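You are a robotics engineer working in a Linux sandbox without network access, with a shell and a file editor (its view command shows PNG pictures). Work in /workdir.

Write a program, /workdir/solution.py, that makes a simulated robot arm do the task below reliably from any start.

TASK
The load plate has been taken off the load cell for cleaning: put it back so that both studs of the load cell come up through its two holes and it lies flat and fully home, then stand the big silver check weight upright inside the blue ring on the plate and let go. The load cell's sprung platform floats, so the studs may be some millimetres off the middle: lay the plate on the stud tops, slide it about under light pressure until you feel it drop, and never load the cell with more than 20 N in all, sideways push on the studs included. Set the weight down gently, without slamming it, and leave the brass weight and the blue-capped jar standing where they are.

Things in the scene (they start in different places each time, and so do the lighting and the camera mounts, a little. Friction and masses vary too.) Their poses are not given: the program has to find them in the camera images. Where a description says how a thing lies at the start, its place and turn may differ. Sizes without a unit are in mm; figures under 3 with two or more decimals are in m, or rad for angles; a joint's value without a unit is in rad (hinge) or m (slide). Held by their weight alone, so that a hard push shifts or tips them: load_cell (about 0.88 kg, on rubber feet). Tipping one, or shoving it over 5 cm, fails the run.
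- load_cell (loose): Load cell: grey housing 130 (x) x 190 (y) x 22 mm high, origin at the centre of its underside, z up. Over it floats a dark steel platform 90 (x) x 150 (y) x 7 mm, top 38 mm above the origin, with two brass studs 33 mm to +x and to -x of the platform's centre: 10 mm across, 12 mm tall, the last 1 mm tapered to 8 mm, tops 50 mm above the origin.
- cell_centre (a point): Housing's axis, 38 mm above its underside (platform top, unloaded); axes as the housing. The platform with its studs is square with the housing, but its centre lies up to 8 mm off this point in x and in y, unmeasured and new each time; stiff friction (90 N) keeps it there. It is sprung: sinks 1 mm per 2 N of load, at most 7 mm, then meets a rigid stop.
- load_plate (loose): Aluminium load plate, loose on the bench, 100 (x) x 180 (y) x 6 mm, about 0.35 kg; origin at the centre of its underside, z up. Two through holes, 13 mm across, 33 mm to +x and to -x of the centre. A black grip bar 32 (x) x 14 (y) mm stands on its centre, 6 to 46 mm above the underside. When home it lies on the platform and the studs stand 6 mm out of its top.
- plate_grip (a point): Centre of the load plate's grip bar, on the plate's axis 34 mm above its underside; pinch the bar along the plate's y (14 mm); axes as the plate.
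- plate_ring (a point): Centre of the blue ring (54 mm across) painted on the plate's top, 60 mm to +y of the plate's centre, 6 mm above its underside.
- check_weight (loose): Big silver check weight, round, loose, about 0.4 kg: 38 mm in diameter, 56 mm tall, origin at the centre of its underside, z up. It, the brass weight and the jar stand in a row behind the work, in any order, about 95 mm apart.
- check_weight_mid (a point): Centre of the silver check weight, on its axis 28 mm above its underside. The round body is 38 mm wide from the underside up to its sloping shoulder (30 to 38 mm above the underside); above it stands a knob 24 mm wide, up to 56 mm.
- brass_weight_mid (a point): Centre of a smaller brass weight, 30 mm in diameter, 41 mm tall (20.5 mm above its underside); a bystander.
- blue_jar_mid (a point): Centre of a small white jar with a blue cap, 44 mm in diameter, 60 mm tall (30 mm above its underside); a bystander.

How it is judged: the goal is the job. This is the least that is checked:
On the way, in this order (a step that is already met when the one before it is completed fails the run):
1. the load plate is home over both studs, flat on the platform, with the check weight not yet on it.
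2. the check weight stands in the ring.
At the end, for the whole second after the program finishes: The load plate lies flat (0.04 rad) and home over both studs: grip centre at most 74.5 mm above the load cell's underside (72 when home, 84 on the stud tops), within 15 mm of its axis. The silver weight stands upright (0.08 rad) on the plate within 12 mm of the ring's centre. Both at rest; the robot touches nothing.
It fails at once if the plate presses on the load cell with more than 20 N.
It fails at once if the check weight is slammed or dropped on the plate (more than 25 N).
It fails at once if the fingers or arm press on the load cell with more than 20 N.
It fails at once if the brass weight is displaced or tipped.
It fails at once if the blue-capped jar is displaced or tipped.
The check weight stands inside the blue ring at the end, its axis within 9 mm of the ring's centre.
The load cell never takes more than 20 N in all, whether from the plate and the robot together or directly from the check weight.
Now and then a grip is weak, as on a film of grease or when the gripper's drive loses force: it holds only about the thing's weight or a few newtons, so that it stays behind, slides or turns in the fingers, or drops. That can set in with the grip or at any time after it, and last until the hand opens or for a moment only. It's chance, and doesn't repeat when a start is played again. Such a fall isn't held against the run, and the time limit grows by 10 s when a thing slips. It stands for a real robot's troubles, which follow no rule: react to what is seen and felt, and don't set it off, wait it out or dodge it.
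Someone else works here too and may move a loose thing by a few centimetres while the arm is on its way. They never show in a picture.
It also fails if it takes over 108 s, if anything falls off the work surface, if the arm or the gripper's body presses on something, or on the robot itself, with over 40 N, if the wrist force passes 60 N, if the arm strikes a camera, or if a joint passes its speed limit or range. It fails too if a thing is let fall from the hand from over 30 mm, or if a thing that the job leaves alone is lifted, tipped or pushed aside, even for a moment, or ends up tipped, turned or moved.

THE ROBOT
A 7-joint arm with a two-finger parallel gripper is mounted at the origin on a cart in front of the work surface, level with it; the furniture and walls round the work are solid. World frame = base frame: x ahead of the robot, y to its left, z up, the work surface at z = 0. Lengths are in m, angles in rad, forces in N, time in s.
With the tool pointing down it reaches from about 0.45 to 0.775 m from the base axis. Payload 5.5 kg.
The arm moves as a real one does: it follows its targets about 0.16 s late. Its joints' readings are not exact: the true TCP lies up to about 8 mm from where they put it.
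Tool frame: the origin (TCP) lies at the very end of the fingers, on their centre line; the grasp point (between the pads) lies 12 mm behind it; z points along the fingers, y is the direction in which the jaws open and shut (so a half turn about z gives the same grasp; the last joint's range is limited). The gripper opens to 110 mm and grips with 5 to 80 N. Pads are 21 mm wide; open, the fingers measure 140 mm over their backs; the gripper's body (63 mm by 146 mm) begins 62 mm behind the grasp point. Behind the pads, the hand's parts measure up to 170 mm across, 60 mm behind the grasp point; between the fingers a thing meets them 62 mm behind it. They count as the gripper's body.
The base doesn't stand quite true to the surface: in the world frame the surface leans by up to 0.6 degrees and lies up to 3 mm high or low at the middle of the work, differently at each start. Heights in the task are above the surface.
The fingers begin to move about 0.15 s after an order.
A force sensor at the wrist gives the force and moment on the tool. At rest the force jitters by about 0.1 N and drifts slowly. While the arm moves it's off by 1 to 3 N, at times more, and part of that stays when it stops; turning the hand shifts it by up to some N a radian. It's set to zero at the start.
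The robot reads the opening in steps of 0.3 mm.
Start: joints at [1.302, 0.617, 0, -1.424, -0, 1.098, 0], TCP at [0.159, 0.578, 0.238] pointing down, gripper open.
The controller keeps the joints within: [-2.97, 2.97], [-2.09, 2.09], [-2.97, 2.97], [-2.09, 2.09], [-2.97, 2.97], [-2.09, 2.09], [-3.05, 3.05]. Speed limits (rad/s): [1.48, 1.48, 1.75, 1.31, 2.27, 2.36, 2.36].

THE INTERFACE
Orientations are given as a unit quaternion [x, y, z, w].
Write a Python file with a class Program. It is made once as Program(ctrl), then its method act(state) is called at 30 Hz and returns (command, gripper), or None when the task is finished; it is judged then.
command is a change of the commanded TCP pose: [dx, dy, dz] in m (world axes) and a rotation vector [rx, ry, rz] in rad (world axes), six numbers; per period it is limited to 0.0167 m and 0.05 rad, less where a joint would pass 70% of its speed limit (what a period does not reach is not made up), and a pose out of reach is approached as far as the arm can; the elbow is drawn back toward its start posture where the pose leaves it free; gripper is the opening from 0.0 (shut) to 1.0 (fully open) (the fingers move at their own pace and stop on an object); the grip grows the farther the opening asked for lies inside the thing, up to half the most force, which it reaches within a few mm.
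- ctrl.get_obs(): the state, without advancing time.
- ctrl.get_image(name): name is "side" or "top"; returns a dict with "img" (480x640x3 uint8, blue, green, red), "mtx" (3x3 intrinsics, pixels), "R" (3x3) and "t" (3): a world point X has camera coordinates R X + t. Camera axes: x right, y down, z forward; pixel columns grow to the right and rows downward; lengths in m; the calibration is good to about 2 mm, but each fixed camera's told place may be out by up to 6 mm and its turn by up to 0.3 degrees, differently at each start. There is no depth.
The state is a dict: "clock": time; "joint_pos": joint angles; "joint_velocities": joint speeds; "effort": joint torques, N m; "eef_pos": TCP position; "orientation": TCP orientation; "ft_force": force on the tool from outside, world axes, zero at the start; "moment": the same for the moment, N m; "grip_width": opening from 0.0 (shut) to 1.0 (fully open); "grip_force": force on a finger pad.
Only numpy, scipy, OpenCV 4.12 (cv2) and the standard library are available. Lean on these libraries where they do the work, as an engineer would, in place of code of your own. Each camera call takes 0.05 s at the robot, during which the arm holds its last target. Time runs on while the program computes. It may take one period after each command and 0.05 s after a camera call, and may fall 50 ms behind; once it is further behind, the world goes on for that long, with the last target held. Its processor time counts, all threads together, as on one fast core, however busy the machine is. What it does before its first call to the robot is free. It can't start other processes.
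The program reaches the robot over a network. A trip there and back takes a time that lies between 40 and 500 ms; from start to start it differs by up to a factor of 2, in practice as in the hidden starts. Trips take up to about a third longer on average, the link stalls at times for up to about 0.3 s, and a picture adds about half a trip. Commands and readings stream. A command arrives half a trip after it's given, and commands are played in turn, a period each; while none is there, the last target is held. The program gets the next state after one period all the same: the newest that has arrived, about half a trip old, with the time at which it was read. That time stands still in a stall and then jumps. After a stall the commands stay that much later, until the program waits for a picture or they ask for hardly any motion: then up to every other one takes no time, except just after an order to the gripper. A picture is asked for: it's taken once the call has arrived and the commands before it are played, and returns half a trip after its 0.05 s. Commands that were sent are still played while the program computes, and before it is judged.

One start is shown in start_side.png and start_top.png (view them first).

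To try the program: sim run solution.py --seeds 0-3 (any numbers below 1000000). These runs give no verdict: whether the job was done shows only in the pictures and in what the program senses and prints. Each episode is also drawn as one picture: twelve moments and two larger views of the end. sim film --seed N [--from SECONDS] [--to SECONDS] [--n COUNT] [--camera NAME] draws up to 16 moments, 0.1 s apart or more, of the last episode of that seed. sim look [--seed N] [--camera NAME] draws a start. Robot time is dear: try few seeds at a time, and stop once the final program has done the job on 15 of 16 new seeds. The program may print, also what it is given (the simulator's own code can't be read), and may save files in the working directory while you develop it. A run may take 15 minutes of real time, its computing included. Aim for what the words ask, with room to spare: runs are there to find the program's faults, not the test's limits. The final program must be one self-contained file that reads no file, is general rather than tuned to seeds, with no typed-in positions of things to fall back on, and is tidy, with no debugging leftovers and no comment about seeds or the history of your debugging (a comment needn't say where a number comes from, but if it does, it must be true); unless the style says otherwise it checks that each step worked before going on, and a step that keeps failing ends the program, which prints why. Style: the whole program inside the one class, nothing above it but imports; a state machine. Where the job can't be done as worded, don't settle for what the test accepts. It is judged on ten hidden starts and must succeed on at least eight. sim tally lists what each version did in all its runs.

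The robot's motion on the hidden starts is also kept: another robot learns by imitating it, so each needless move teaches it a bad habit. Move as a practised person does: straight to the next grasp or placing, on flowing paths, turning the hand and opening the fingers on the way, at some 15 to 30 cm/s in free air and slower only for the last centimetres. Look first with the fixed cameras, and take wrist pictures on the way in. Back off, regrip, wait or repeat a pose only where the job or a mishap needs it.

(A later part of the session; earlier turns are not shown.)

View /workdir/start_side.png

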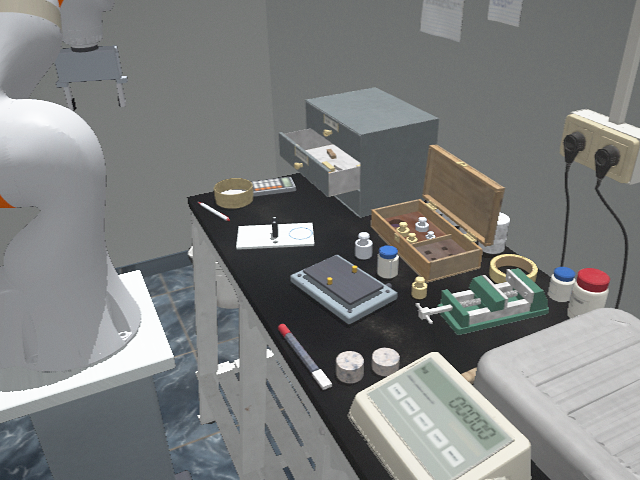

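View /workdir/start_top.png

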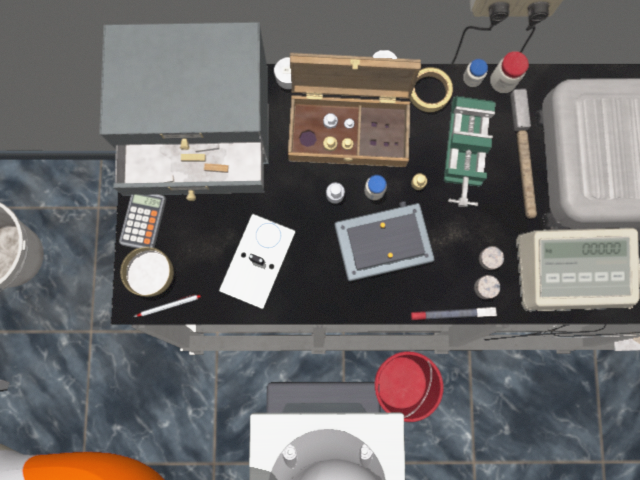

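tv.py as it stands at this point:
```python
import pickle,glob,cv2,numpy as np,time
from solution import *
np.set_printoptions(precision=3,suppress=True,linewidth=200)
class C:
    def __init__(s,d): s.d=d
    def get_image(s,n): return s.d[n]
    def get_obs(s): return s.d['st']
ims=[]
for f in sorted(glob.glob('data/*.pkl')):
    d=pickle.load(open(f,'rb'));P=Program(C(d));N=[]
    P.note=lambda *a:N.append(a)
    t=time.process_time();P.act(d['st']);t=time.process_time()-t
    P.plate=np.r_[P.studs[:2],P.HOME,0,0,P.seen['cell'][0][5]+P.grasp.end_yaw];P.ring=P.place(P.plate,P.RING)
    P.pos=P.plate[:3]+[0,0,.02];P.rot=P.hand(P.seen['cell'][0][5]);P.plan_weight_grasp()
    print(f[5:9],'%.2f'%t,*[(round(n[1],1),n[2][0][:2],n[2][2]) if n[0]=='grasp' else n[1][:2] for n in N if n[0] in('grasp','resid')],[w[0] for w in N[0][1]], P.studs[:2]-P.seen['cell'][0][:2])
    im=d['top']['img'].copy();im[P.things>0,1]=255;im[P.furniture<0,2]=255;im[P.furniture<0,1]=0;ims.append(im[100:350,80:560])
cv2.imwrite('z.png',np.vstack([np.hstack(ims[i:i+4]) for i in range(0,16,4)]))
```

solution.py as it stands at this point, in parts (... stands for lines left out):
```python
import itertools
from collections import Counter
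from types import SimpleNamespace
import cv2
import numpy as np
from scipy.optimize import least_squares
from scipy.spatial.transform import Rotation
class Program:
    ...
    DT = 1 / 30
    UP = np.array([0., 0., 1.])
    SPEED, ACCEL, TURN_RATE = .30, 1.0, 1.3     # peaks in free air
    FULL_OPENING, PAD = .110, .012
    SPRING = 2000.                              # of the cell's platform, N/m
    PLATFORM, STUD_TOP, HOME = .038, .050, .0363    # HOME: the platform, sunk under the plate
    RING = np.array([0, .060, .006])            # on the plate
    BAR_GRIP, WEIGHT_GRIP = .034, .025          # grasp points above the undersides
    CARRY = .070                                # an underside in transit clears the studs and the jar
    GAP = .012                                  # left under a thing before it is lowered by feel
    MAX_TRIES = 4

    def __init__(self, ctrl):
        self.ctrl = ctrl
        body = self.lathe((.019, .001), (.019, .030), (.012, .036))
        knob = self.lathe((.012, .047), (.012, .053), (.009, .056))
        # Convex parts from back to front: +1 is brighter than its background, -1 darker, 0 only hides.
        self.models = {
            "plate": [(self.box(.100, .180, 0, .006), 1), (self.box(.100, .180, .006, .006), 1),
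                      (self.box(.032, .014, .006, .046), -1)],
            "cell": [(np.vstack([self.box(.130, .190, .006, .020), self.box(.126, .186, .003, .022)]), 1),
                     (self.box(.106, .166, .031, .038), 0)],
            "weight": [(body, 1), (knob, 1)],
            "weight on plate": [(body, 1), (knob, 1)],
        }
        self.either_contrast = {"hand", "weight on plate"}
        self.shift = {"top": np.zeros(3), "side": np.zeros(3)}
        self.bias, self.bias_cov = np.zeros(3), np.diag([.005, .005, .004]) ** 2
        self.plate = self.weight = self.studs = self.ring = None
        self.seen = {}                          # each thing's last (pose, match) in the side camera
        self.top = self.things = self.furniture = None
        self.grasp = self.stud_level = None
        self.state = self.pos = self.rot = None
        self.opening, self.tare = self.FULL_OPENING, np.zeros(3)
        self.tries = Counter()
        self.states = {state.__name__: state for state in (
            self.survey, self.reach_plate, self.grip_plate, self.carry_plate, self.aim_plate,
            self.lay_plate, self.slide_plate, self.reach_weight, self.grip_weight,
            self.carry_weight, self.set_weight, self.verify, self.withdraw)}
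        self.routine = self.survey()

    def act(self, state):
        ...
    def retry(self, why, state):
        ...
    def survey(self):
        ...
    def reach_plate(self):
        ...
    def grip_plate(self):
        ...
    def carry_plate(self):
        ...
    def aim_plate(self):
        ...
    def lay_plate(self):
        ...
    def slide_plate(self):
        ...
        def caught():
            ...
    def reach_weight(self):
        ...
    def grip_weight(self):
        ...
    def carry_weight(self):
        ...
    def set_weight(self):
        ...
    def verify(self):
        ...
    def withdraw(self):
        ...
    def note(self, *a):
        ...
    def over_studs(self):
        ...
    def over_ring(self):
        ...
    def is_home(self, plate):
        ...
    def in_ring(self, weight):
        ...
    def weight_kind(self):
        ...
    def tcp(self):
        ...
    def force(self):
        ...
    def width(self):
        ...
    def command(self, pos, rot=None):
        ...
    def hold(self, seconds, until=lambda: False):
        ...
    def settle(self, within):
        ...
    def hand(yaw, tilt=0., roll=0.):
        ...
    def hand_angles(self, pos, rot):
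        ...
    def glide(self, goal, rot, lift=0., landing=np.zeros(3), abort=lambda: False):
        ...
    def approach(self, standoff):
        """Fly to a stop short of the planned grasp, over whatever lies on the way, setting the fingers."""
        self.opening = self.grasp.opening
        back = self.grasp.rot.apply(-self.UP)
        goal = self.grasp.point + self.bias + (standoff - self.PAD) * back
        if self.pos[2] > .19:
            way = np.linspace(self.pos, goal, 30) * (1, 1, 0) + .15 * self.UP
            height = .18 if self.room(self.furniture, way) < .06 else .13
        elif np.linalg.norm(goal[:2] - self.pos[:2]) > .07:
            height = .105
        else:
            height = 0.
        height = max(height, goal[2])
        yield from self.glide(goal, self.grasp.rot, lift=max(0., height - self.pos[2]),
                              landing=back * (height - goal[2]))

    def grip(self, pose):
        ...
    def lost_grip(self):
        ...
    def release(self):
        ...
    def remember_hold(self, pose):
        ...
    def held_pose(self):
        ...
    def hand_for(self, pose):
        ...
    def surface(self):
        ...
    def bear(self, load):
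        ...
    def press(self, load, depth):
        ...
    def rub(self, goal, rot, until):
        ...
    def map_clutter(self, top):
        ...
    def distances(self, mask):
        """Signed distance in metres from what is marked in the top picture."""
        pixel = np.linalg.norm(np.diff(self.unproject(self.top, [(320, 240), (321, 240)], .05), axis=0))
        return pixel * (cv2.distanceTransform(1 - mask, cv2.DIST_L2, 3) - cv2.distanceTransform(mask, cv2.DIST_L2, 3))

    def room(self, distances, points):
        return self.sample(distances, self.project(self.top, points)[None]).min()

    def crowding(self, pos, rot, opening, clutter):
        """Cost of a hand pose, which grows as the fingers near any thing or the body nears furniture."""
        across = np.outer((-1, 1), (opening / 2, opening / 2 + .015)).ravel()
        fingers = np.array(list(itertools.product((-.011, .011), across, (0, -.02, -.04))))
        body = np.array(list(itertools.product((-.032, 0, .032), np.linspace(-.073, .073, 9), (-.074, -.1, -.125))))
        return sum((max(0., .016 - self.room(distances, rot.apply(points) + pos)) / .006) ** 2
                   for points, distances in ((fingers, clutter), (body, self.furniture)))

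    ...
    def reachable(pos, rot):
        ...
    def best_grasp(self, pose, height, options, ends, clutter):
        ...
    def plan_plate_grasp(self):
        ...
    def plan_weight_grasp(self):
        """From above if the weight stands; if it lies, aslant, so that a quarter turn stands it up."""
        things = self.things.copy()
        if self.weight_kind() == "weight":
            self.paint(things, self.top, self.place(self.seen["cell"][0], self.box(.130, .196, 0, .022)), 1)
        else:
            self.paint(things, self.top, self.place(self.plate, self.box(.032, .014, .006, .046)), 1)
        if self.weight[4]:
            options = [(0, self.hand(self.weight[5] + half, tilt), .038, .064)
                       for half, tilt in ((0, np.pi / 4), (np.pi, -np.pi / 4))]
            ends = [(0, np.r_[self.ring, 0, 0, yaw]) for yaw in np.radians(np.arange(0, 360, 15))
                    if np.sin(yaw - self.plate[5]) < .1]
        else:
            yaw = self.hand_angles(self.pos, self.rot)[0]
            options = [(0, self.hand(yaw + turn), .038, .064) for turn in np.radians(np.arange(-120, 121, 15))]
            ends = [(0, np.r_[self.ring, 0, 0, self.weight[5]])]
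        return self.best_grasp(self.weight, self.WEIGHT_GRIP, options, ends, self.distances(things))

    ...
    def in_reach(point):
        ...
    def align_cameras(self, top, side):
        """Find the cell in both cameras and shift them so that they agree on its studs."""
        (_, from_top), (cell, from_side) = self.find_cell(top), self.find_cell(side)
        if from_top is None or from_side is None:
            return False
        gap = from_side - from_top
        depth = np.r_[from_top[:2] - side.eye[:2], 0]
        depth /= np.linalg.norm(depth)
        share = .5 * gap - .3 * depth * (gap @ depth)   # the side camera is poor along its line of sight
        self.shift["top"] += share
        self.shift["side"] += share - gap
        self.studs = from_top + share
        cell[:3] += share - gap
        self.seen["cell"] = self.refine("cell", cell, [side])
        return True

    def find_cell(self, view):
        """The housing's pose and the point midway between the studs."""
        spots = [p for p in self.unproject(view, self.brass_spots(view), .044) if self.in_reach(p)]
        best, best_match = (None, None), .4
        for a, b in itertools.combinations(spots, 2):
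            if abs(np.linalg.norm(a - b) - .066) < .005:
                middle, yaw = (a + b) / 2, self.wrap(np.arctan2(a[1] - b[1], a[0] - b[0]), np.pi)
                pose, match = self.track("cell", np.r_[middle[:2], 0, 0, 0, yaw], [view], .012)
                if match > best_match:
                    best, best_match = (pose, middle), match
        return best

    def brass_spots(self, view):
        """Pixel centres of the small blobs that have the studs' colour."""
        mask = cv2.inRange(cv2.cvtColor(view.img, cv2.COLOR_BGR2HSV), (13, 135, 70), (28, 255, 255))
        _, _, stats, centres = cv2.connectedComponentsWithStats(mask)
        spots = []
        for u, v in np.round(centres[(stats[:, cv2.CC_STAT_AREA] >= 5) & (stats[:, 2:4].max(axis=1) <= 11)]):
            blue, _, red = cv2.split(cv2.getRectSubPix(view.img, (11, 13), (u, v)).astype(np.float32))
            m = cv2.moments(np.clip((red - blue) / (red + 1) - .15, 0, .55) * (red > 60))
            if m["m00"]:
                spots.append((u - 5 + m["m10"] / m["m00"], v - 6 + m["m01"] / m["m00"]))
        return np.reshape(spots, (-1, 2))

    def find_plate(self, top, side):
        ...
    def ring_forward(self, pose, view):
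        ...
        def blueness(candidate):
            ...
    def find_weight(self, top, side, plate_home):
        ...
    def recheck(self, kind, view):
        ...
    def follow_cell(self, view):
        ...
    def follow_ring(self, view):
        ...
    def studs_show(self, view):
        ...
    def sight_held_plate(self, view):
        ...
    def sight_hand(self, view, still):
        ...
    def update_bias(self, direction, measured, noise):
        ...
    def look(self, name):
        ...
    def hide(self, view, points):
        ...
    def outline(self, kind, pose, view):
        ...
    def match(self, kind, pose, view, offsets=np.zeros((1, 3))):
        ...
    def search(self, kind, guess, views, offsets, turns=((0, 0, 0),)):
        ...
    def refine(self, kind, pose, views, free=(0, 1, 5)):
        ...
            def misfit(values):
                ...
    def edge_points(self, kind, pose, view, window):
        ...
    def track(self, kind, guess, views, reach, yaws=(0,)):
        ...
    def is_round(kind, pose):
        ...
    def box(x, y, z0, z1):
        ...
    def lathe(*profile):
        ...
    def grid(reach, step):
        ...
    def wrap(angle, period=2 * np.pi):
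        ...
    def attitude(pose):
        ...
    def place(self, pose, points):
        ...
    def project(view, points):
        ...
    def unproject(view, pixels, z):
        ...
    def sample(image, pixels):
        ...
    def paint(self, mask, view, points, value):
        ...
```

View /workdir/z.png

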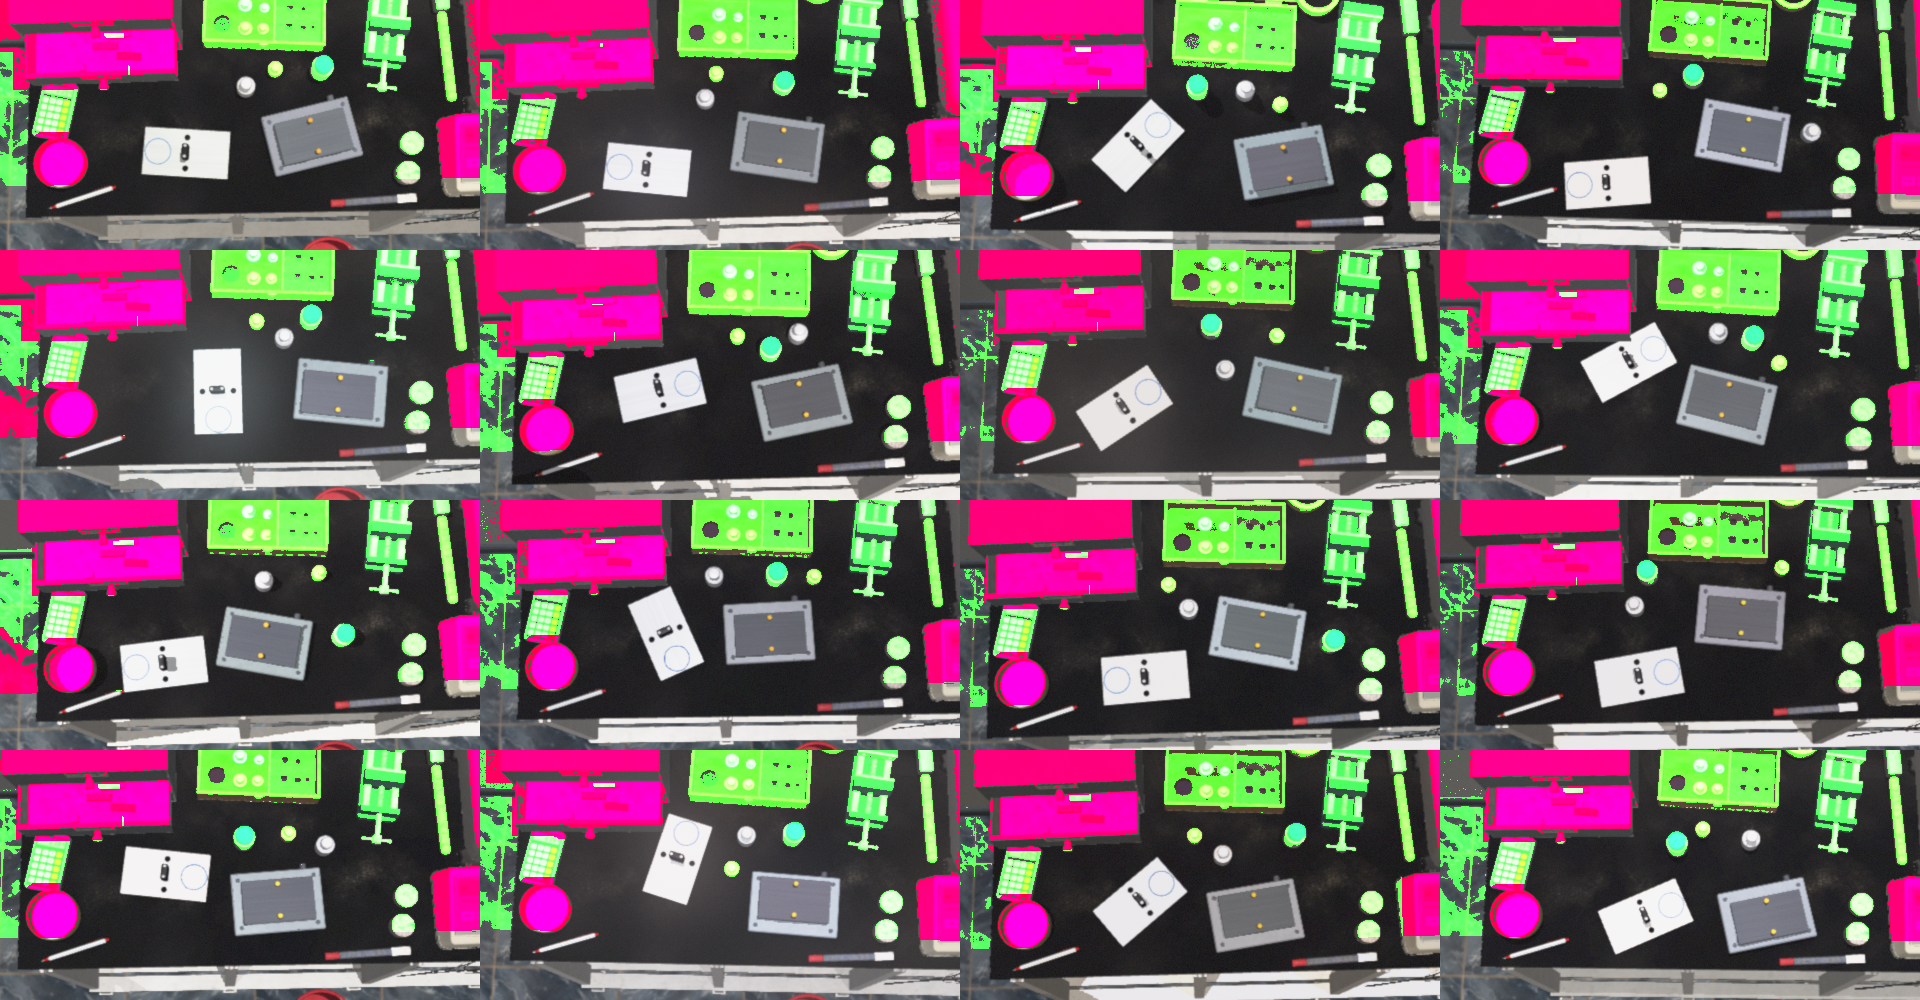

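```bash
cd /workdir; cat > z.py <<'E'
import pickle,glob,cv2,numpy as np,time
from solution import *
np.set_printoptions(precision=1,suppress=True,linewidth=200)
class C:
    def __init__(s,d): s.d=d
    def get_image(s,n): return s.d[n]
    def get_obs(s): return s.d['st']
ims=[]
for f in sorted(glob.glob('data/*.pkl')):
    d=pickle.load(open(f,'rb'));P=Program(C(d));P.rot=Rotation.from_quat(d['st']['orientation'])
    o=[]
    for n in('top','side'):
        v=P.look(n);c,m=P.find_cell(v);o+=[P.attitude(c).inv().apply(m-c[:3])[:2]*1e3]
        if 'c5_' in f:
            im=cv2.resize(v.img,None,fx=6,fy=6,interpolation=cv2.INTER_CUBIC)
            for u in P.project(v,P.place(c,P.outline('cell',c,v)[0])): cv2.circle(im,tuple(np.round(u*6+2.5).astype(int)),2,(0,0,255),-1)
            u=(P.project(v,m)*6).astype(int);ims.append(im[u[1]-300:u[1]+350,u[0]-400:u[0]+400])
    print(f[5:9],o[0],o[1]-o[0])
cv2.imwrite('z.png',np.hstack(ims))
E
python3 z.py
```

View /workdir/z.png

```text
c0_1 [-2.9 -1.1] [-1.4 -2.3]
c10_ [ 0.3 -5.8] [-0.2 -1.4]
c11_ [-5.9 -0.7] [-0.6 -1.3]
c12_ [-3.5 -4.2] [ 1.1 -1.9]
c13_ [-6.8  7.3] [ 0.2 -1.3]
c14_ [2.4 1.2] [-1.4 -2.6]
c15_ [-1.1 -6.1] [-0.5 -2.8]
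c1_2 [5.1 6.1] [-0.4 -1.7]
c2_2 [1.4 2.9] [-0.7 -0.3]
c3_1 [-6.9 -1.2] [-1.1 -3.6]
c4_2 [ 1.4 -2. ] [ 1.3 -1.8]
c5_2 [-9.5 -2. ] [-4.2 -0.9]
c6_2 [-0.2 -0.4] [-0.3 -1.1]
c7_8 [7.6 2.2] [-5.6 -1.1]
c8_1 [ 6.2 -1.7] [-1.2 -1.9]
c9_2 [-6.6 -1.6] [-0.8 -2.1]
```

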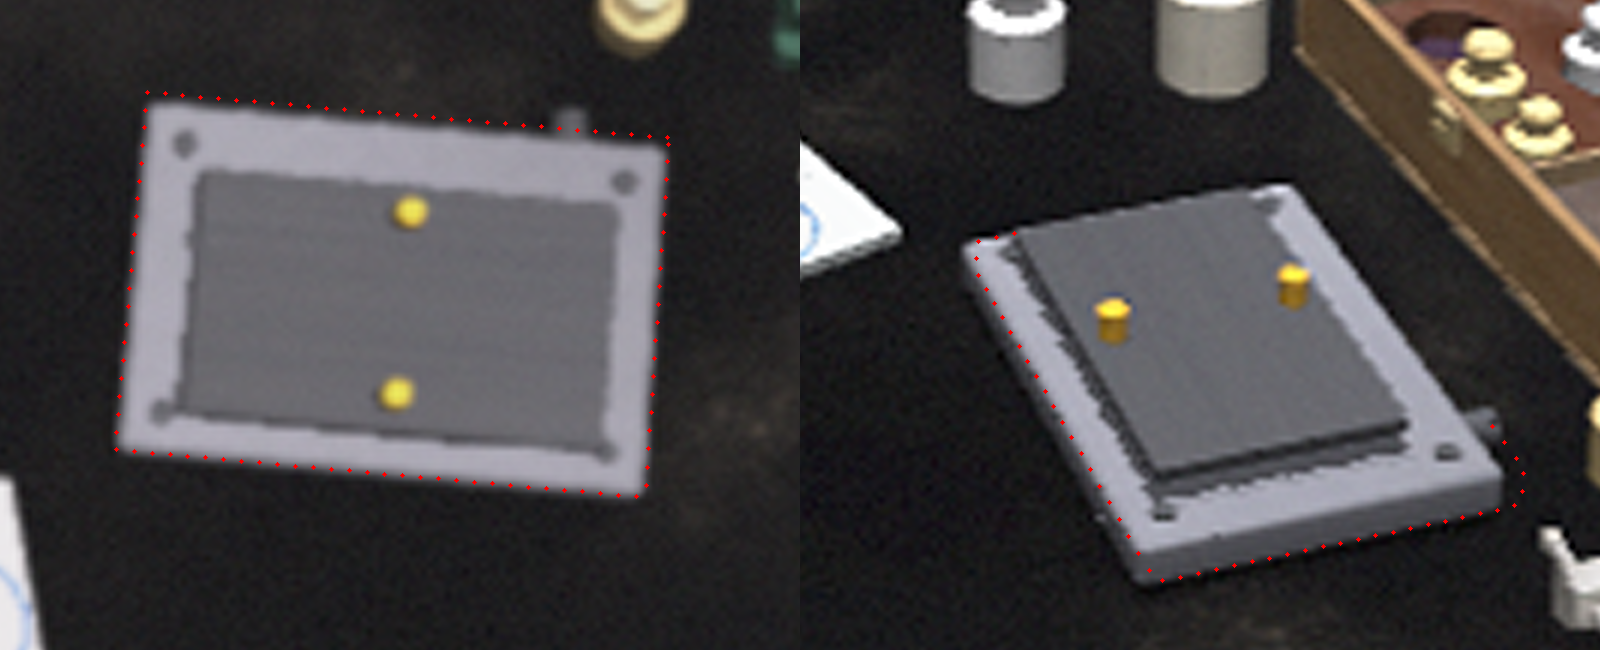

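```bash
cd /workdir; python3 - <<'E'
s=open('solution.py').read()
def rep(a,b,n=1):
    global s
    assert s.count(a)>=1,a
    s=s.replace(a,b)
rep('''            "cell": [(np.vstack([self.box(.130, .190, .006, .020), self.box(.126, .186, .003, .022)]), 1),
                     (self.box(.106, .166, .031, .038), 0)],
''','''            "cell": [(np.vstack([self.box(.129, .189, .006, .020), self.box(.125, .185, .004, .022)]), 1),
                     (self.box(.126, .186, .021, .021), 1), (self.box(.092, .152, .031, .038), 0)],
''')
rep('''        (_, from_top), (cell, from_side) = self.find_cell(top), self.find_cell(side)
        if from_top is None or from_side is None:
            return False
        gap = from_side - from_top
''','''        fits = [(*self.track("cell", np.r_[studs[:2], 0, 0, 0, yaw], [top], .012), studs)
                for studs, yaw in self.stud_pairs(top)]
        cell, match, from_top = max(fits, key=lambda fit: fit[1], default=(None, 0., None))
        gap = min((studs - from_top for studs, _ in self.stud_pairs(side) if match > .45),
                  key=np.linalg.norm, default=None)
        if gap is None or np.linalg.norm(gap) > .035:
            return False
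        platform = self.box(.092, .152, .031, .038) + self.attitude(cell).inv().apply(from_top - cell[:3]) * (1, 1, 0)
        self.models["cell"][-1] = platform, 0
''')
rep("cell[:3] += share - gap","cell[:3] += share")
a=s.index('    def find_cell(self');b=s.index('    def brass_spots')
s=s[:a]+'''    def stud_pairs(self, view):
        """Midpoint and yaw of each two brass spots that are as far apart as the studs."""
        spots = [p for p in self.unproject(view, self.brass_spots(view), .044) if self.in_reach(p)]
        return [((a + b) / 2, self.wrap(np.arctan2(a[1] - b[1], a[0] - b[0]), np.pi))
                for a, b in itertools.combinations(spots, 2) if abs(np.linalg.norm(a - b) - .066) < .006]

'''+s[b:]
rep('''        return sum((max(0., .016 - self.room(distances, rot.apply(points) + pos)) / .006) ** 2
                   for points, distances in ((fingers, clutter), (body, self.furniture)))''','''        fingers, body = rot.apply(fingers) + pos, rot.apply(body) + pos
        rooms = self.room(clutter, fingers), self.headroom(np.vstack([fingers, body]))
        return sum((max(0., .016 - room) / .006) ** 2 for room in rooms)''')
rep('''    def crowding(''','''    def headroom(self, points):
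        """Level distance from the furniture, taken to be a wall under its rim."""
        return self.room(self.furniture, points * (1, 1, 0) + self.TALL * self.UP)

    def crowding(''')
rep('''            way = np.linspace(self.pos, goal, 30) * (1, 1, 0) + .15 * self.UP
            height = .18 if self.room(self.furniture, way) < .06 else .13''','''            height = self.TALL + (.03 if self.headroom(np.linspace(self.pos, goal, 30)) < .06 else -.02)''')
rep('''    MAX_TRIES = 4
''','''    TALL = .150                                 # height assumed for furniture beside the work
    MAX_TRIES = 4
''')
rep('''            options = [(0, self.hand(yaw + turn), .038, .064) for turn in np.radians(np.arange(-120, 121, 15))]''','''            options = [(8 * abs(tilt), self.hand(yaw + turn, tilt), .038, .064)
                       for tilt in np.radians([0, 15, -15, 28, -28]) for turn in np.radians(np.arange(-120, 121, 15))]''')
open('solution.py','w').write(s)
E
sed -i "s/, P.studs\[:2\]-P.seen\['cell'\]\[0\]\[:2\])/, (P.studs-P.place(P.seen['cell'][0],P.models['cell'][-1][0].mean(0)))[:2]*1e3,round(P.seen['cell'][1],2))/" tv.py; python3 tv.py
```

```text
c0_1 0.42 [ 0.    -0.001] (np.float64(0.9), array([-0.079,  0.   ]), 0.014) (np.float64(0.3), array([-0.304,  0.   ]), 0.038) [0.76, 0.46, 0.4] [ 0.504 -0.959] 0.69
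c10_ 0.40 [-0.001  0.003] (np.float64(0.7), array([-0.123,  0.   ]), 0.014) (np.float64(0.0), array([-0.182,  0.   ]), 0.038) [0.75, 0.43, 0.4] [-0.171  0.658] 0.59
c11_ 0.34 [-0.001  0.001] (np.float64(0.7), array([0.826, 0.   ]), 0.014) (np.float64(0.1), array([-0.07,  0.  ]), 0.038) [0.67, 0.43, 0.4] [ 0.145 -0.284] 0.55
c12_ 0.37 [-0.002 -0.005] (np.float64(0.8), array([0.101, 0.   ]), 0.014) (np.float64(1.7), array([-1.206,  0.   ]), 0.038) [0.7, 0.43, 0.38] [0.667 0.156] 0.67
c13_ 0.37 [0. 0.] (np.float64(1.2), array([1.578, 0.   ]), 0.014) (np.float64(0.8), array([-1.695,  0.   ]), 0.038) [0.73, 0.44, 0.38] [0.716 0.663] 0.74
c14_ 0.37 [ 0.    -0.004] (np.float64(0.6), array([0.214, 0.   ]), 0.014) (np.float64(3.2), array([-0.332, -0.262]), 0.038) [0.73, 0.45, 0.41] [ 0.41  -0.444] 0.64
c15_ 0.41 [0.003 0.001] (np.float64(0.9), array([0.583, 0.   ]), 0.014) (np.float64(0.5), array([0.807, 0.   ]), 0.038) [0.76, 0.44, 0.39] [ 0.362 -0.116] 0.69
c1_2 0.36 [-0.     0.003] (np.float64(6.4), array([ 0.501, -0.209]), 0.014) (np.float64(2.9), array([0.277, 0.   ]), 0.038) [0.66, 0.43, 0.38] [-0.785 -0.985] 0.74
c2_2 0.41 [0.001 0.002] (np.float64(0.8), array([0.091, 0.   ]), 0.014) (np.float64(0.0), array([-0.204,  0.   ]), 0.038) [0.72, 0.45, 0.4] [-0.851  0.256] 0.68
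c3_1 0.41 [ 0.001 -0.002] (np.float64(3.0), array([1.981, 0.209]), 0.014) (np.float64(0.0), array([0.041, 0.   ]), 0.038) [0.75, 0.42, 0.39] [0.235 0.207] 0.71
c4_2 0.35 [-0.001  0.001] (np.float64(0.8), array([0.057, 0.   ]), 0.014) (np.float64(0.4), array([0.571, 0.   ]), 0.038) [0.72, 0.44, 0.41] [1.265 1.123] 0.68
c5_2 0.36 [-0.     0.007] (np.float64(0.7), array([0.159, 0.   ]), 0.014) (np.float64(3.7), array([ 0.406, -0.262]), 0.038) [0.73, 0.44, 0.39] [0.444 1.594] 0.69
c6_2 0.33 [0.001 0.003] (np.float64(0.8), array([-0.114,  0.   ]), 0.014) (np.float64(0.0), array([0.061, 0.   ]), 0.038) [0.72, 0.42, 0.36] [0.645 0.637] 0.7
c7_8 0.35 [ 0.001 -0.   ] (np.float64(2.0), array([ 1.283, -0.209]), 0.014) (np.float64(0.0), array([-0.061,  0.   ]), 0.038) [0.73, 0.45, 0.4] [1.646 0.341] 0.7
c8_1 0.36 [-0.    -0.003] (np.float64(0.6), array([0.688, 0.   ]), 0.014) (np.float64(0.0), array([0.139, 0.   ]), 0.038) [0.72, 0.43] [0.498 0.396] 0.66
c9_2 0.36 [-0.002 -0.001] (np.float64(0.6), array([0.417, 0.   ]), 0.014) (np.float64(0.0), array([0.213, 0.   ]), 0.038) [0.72, 0.42, 0.37] [ 0.688 -0.052] 0.68
```

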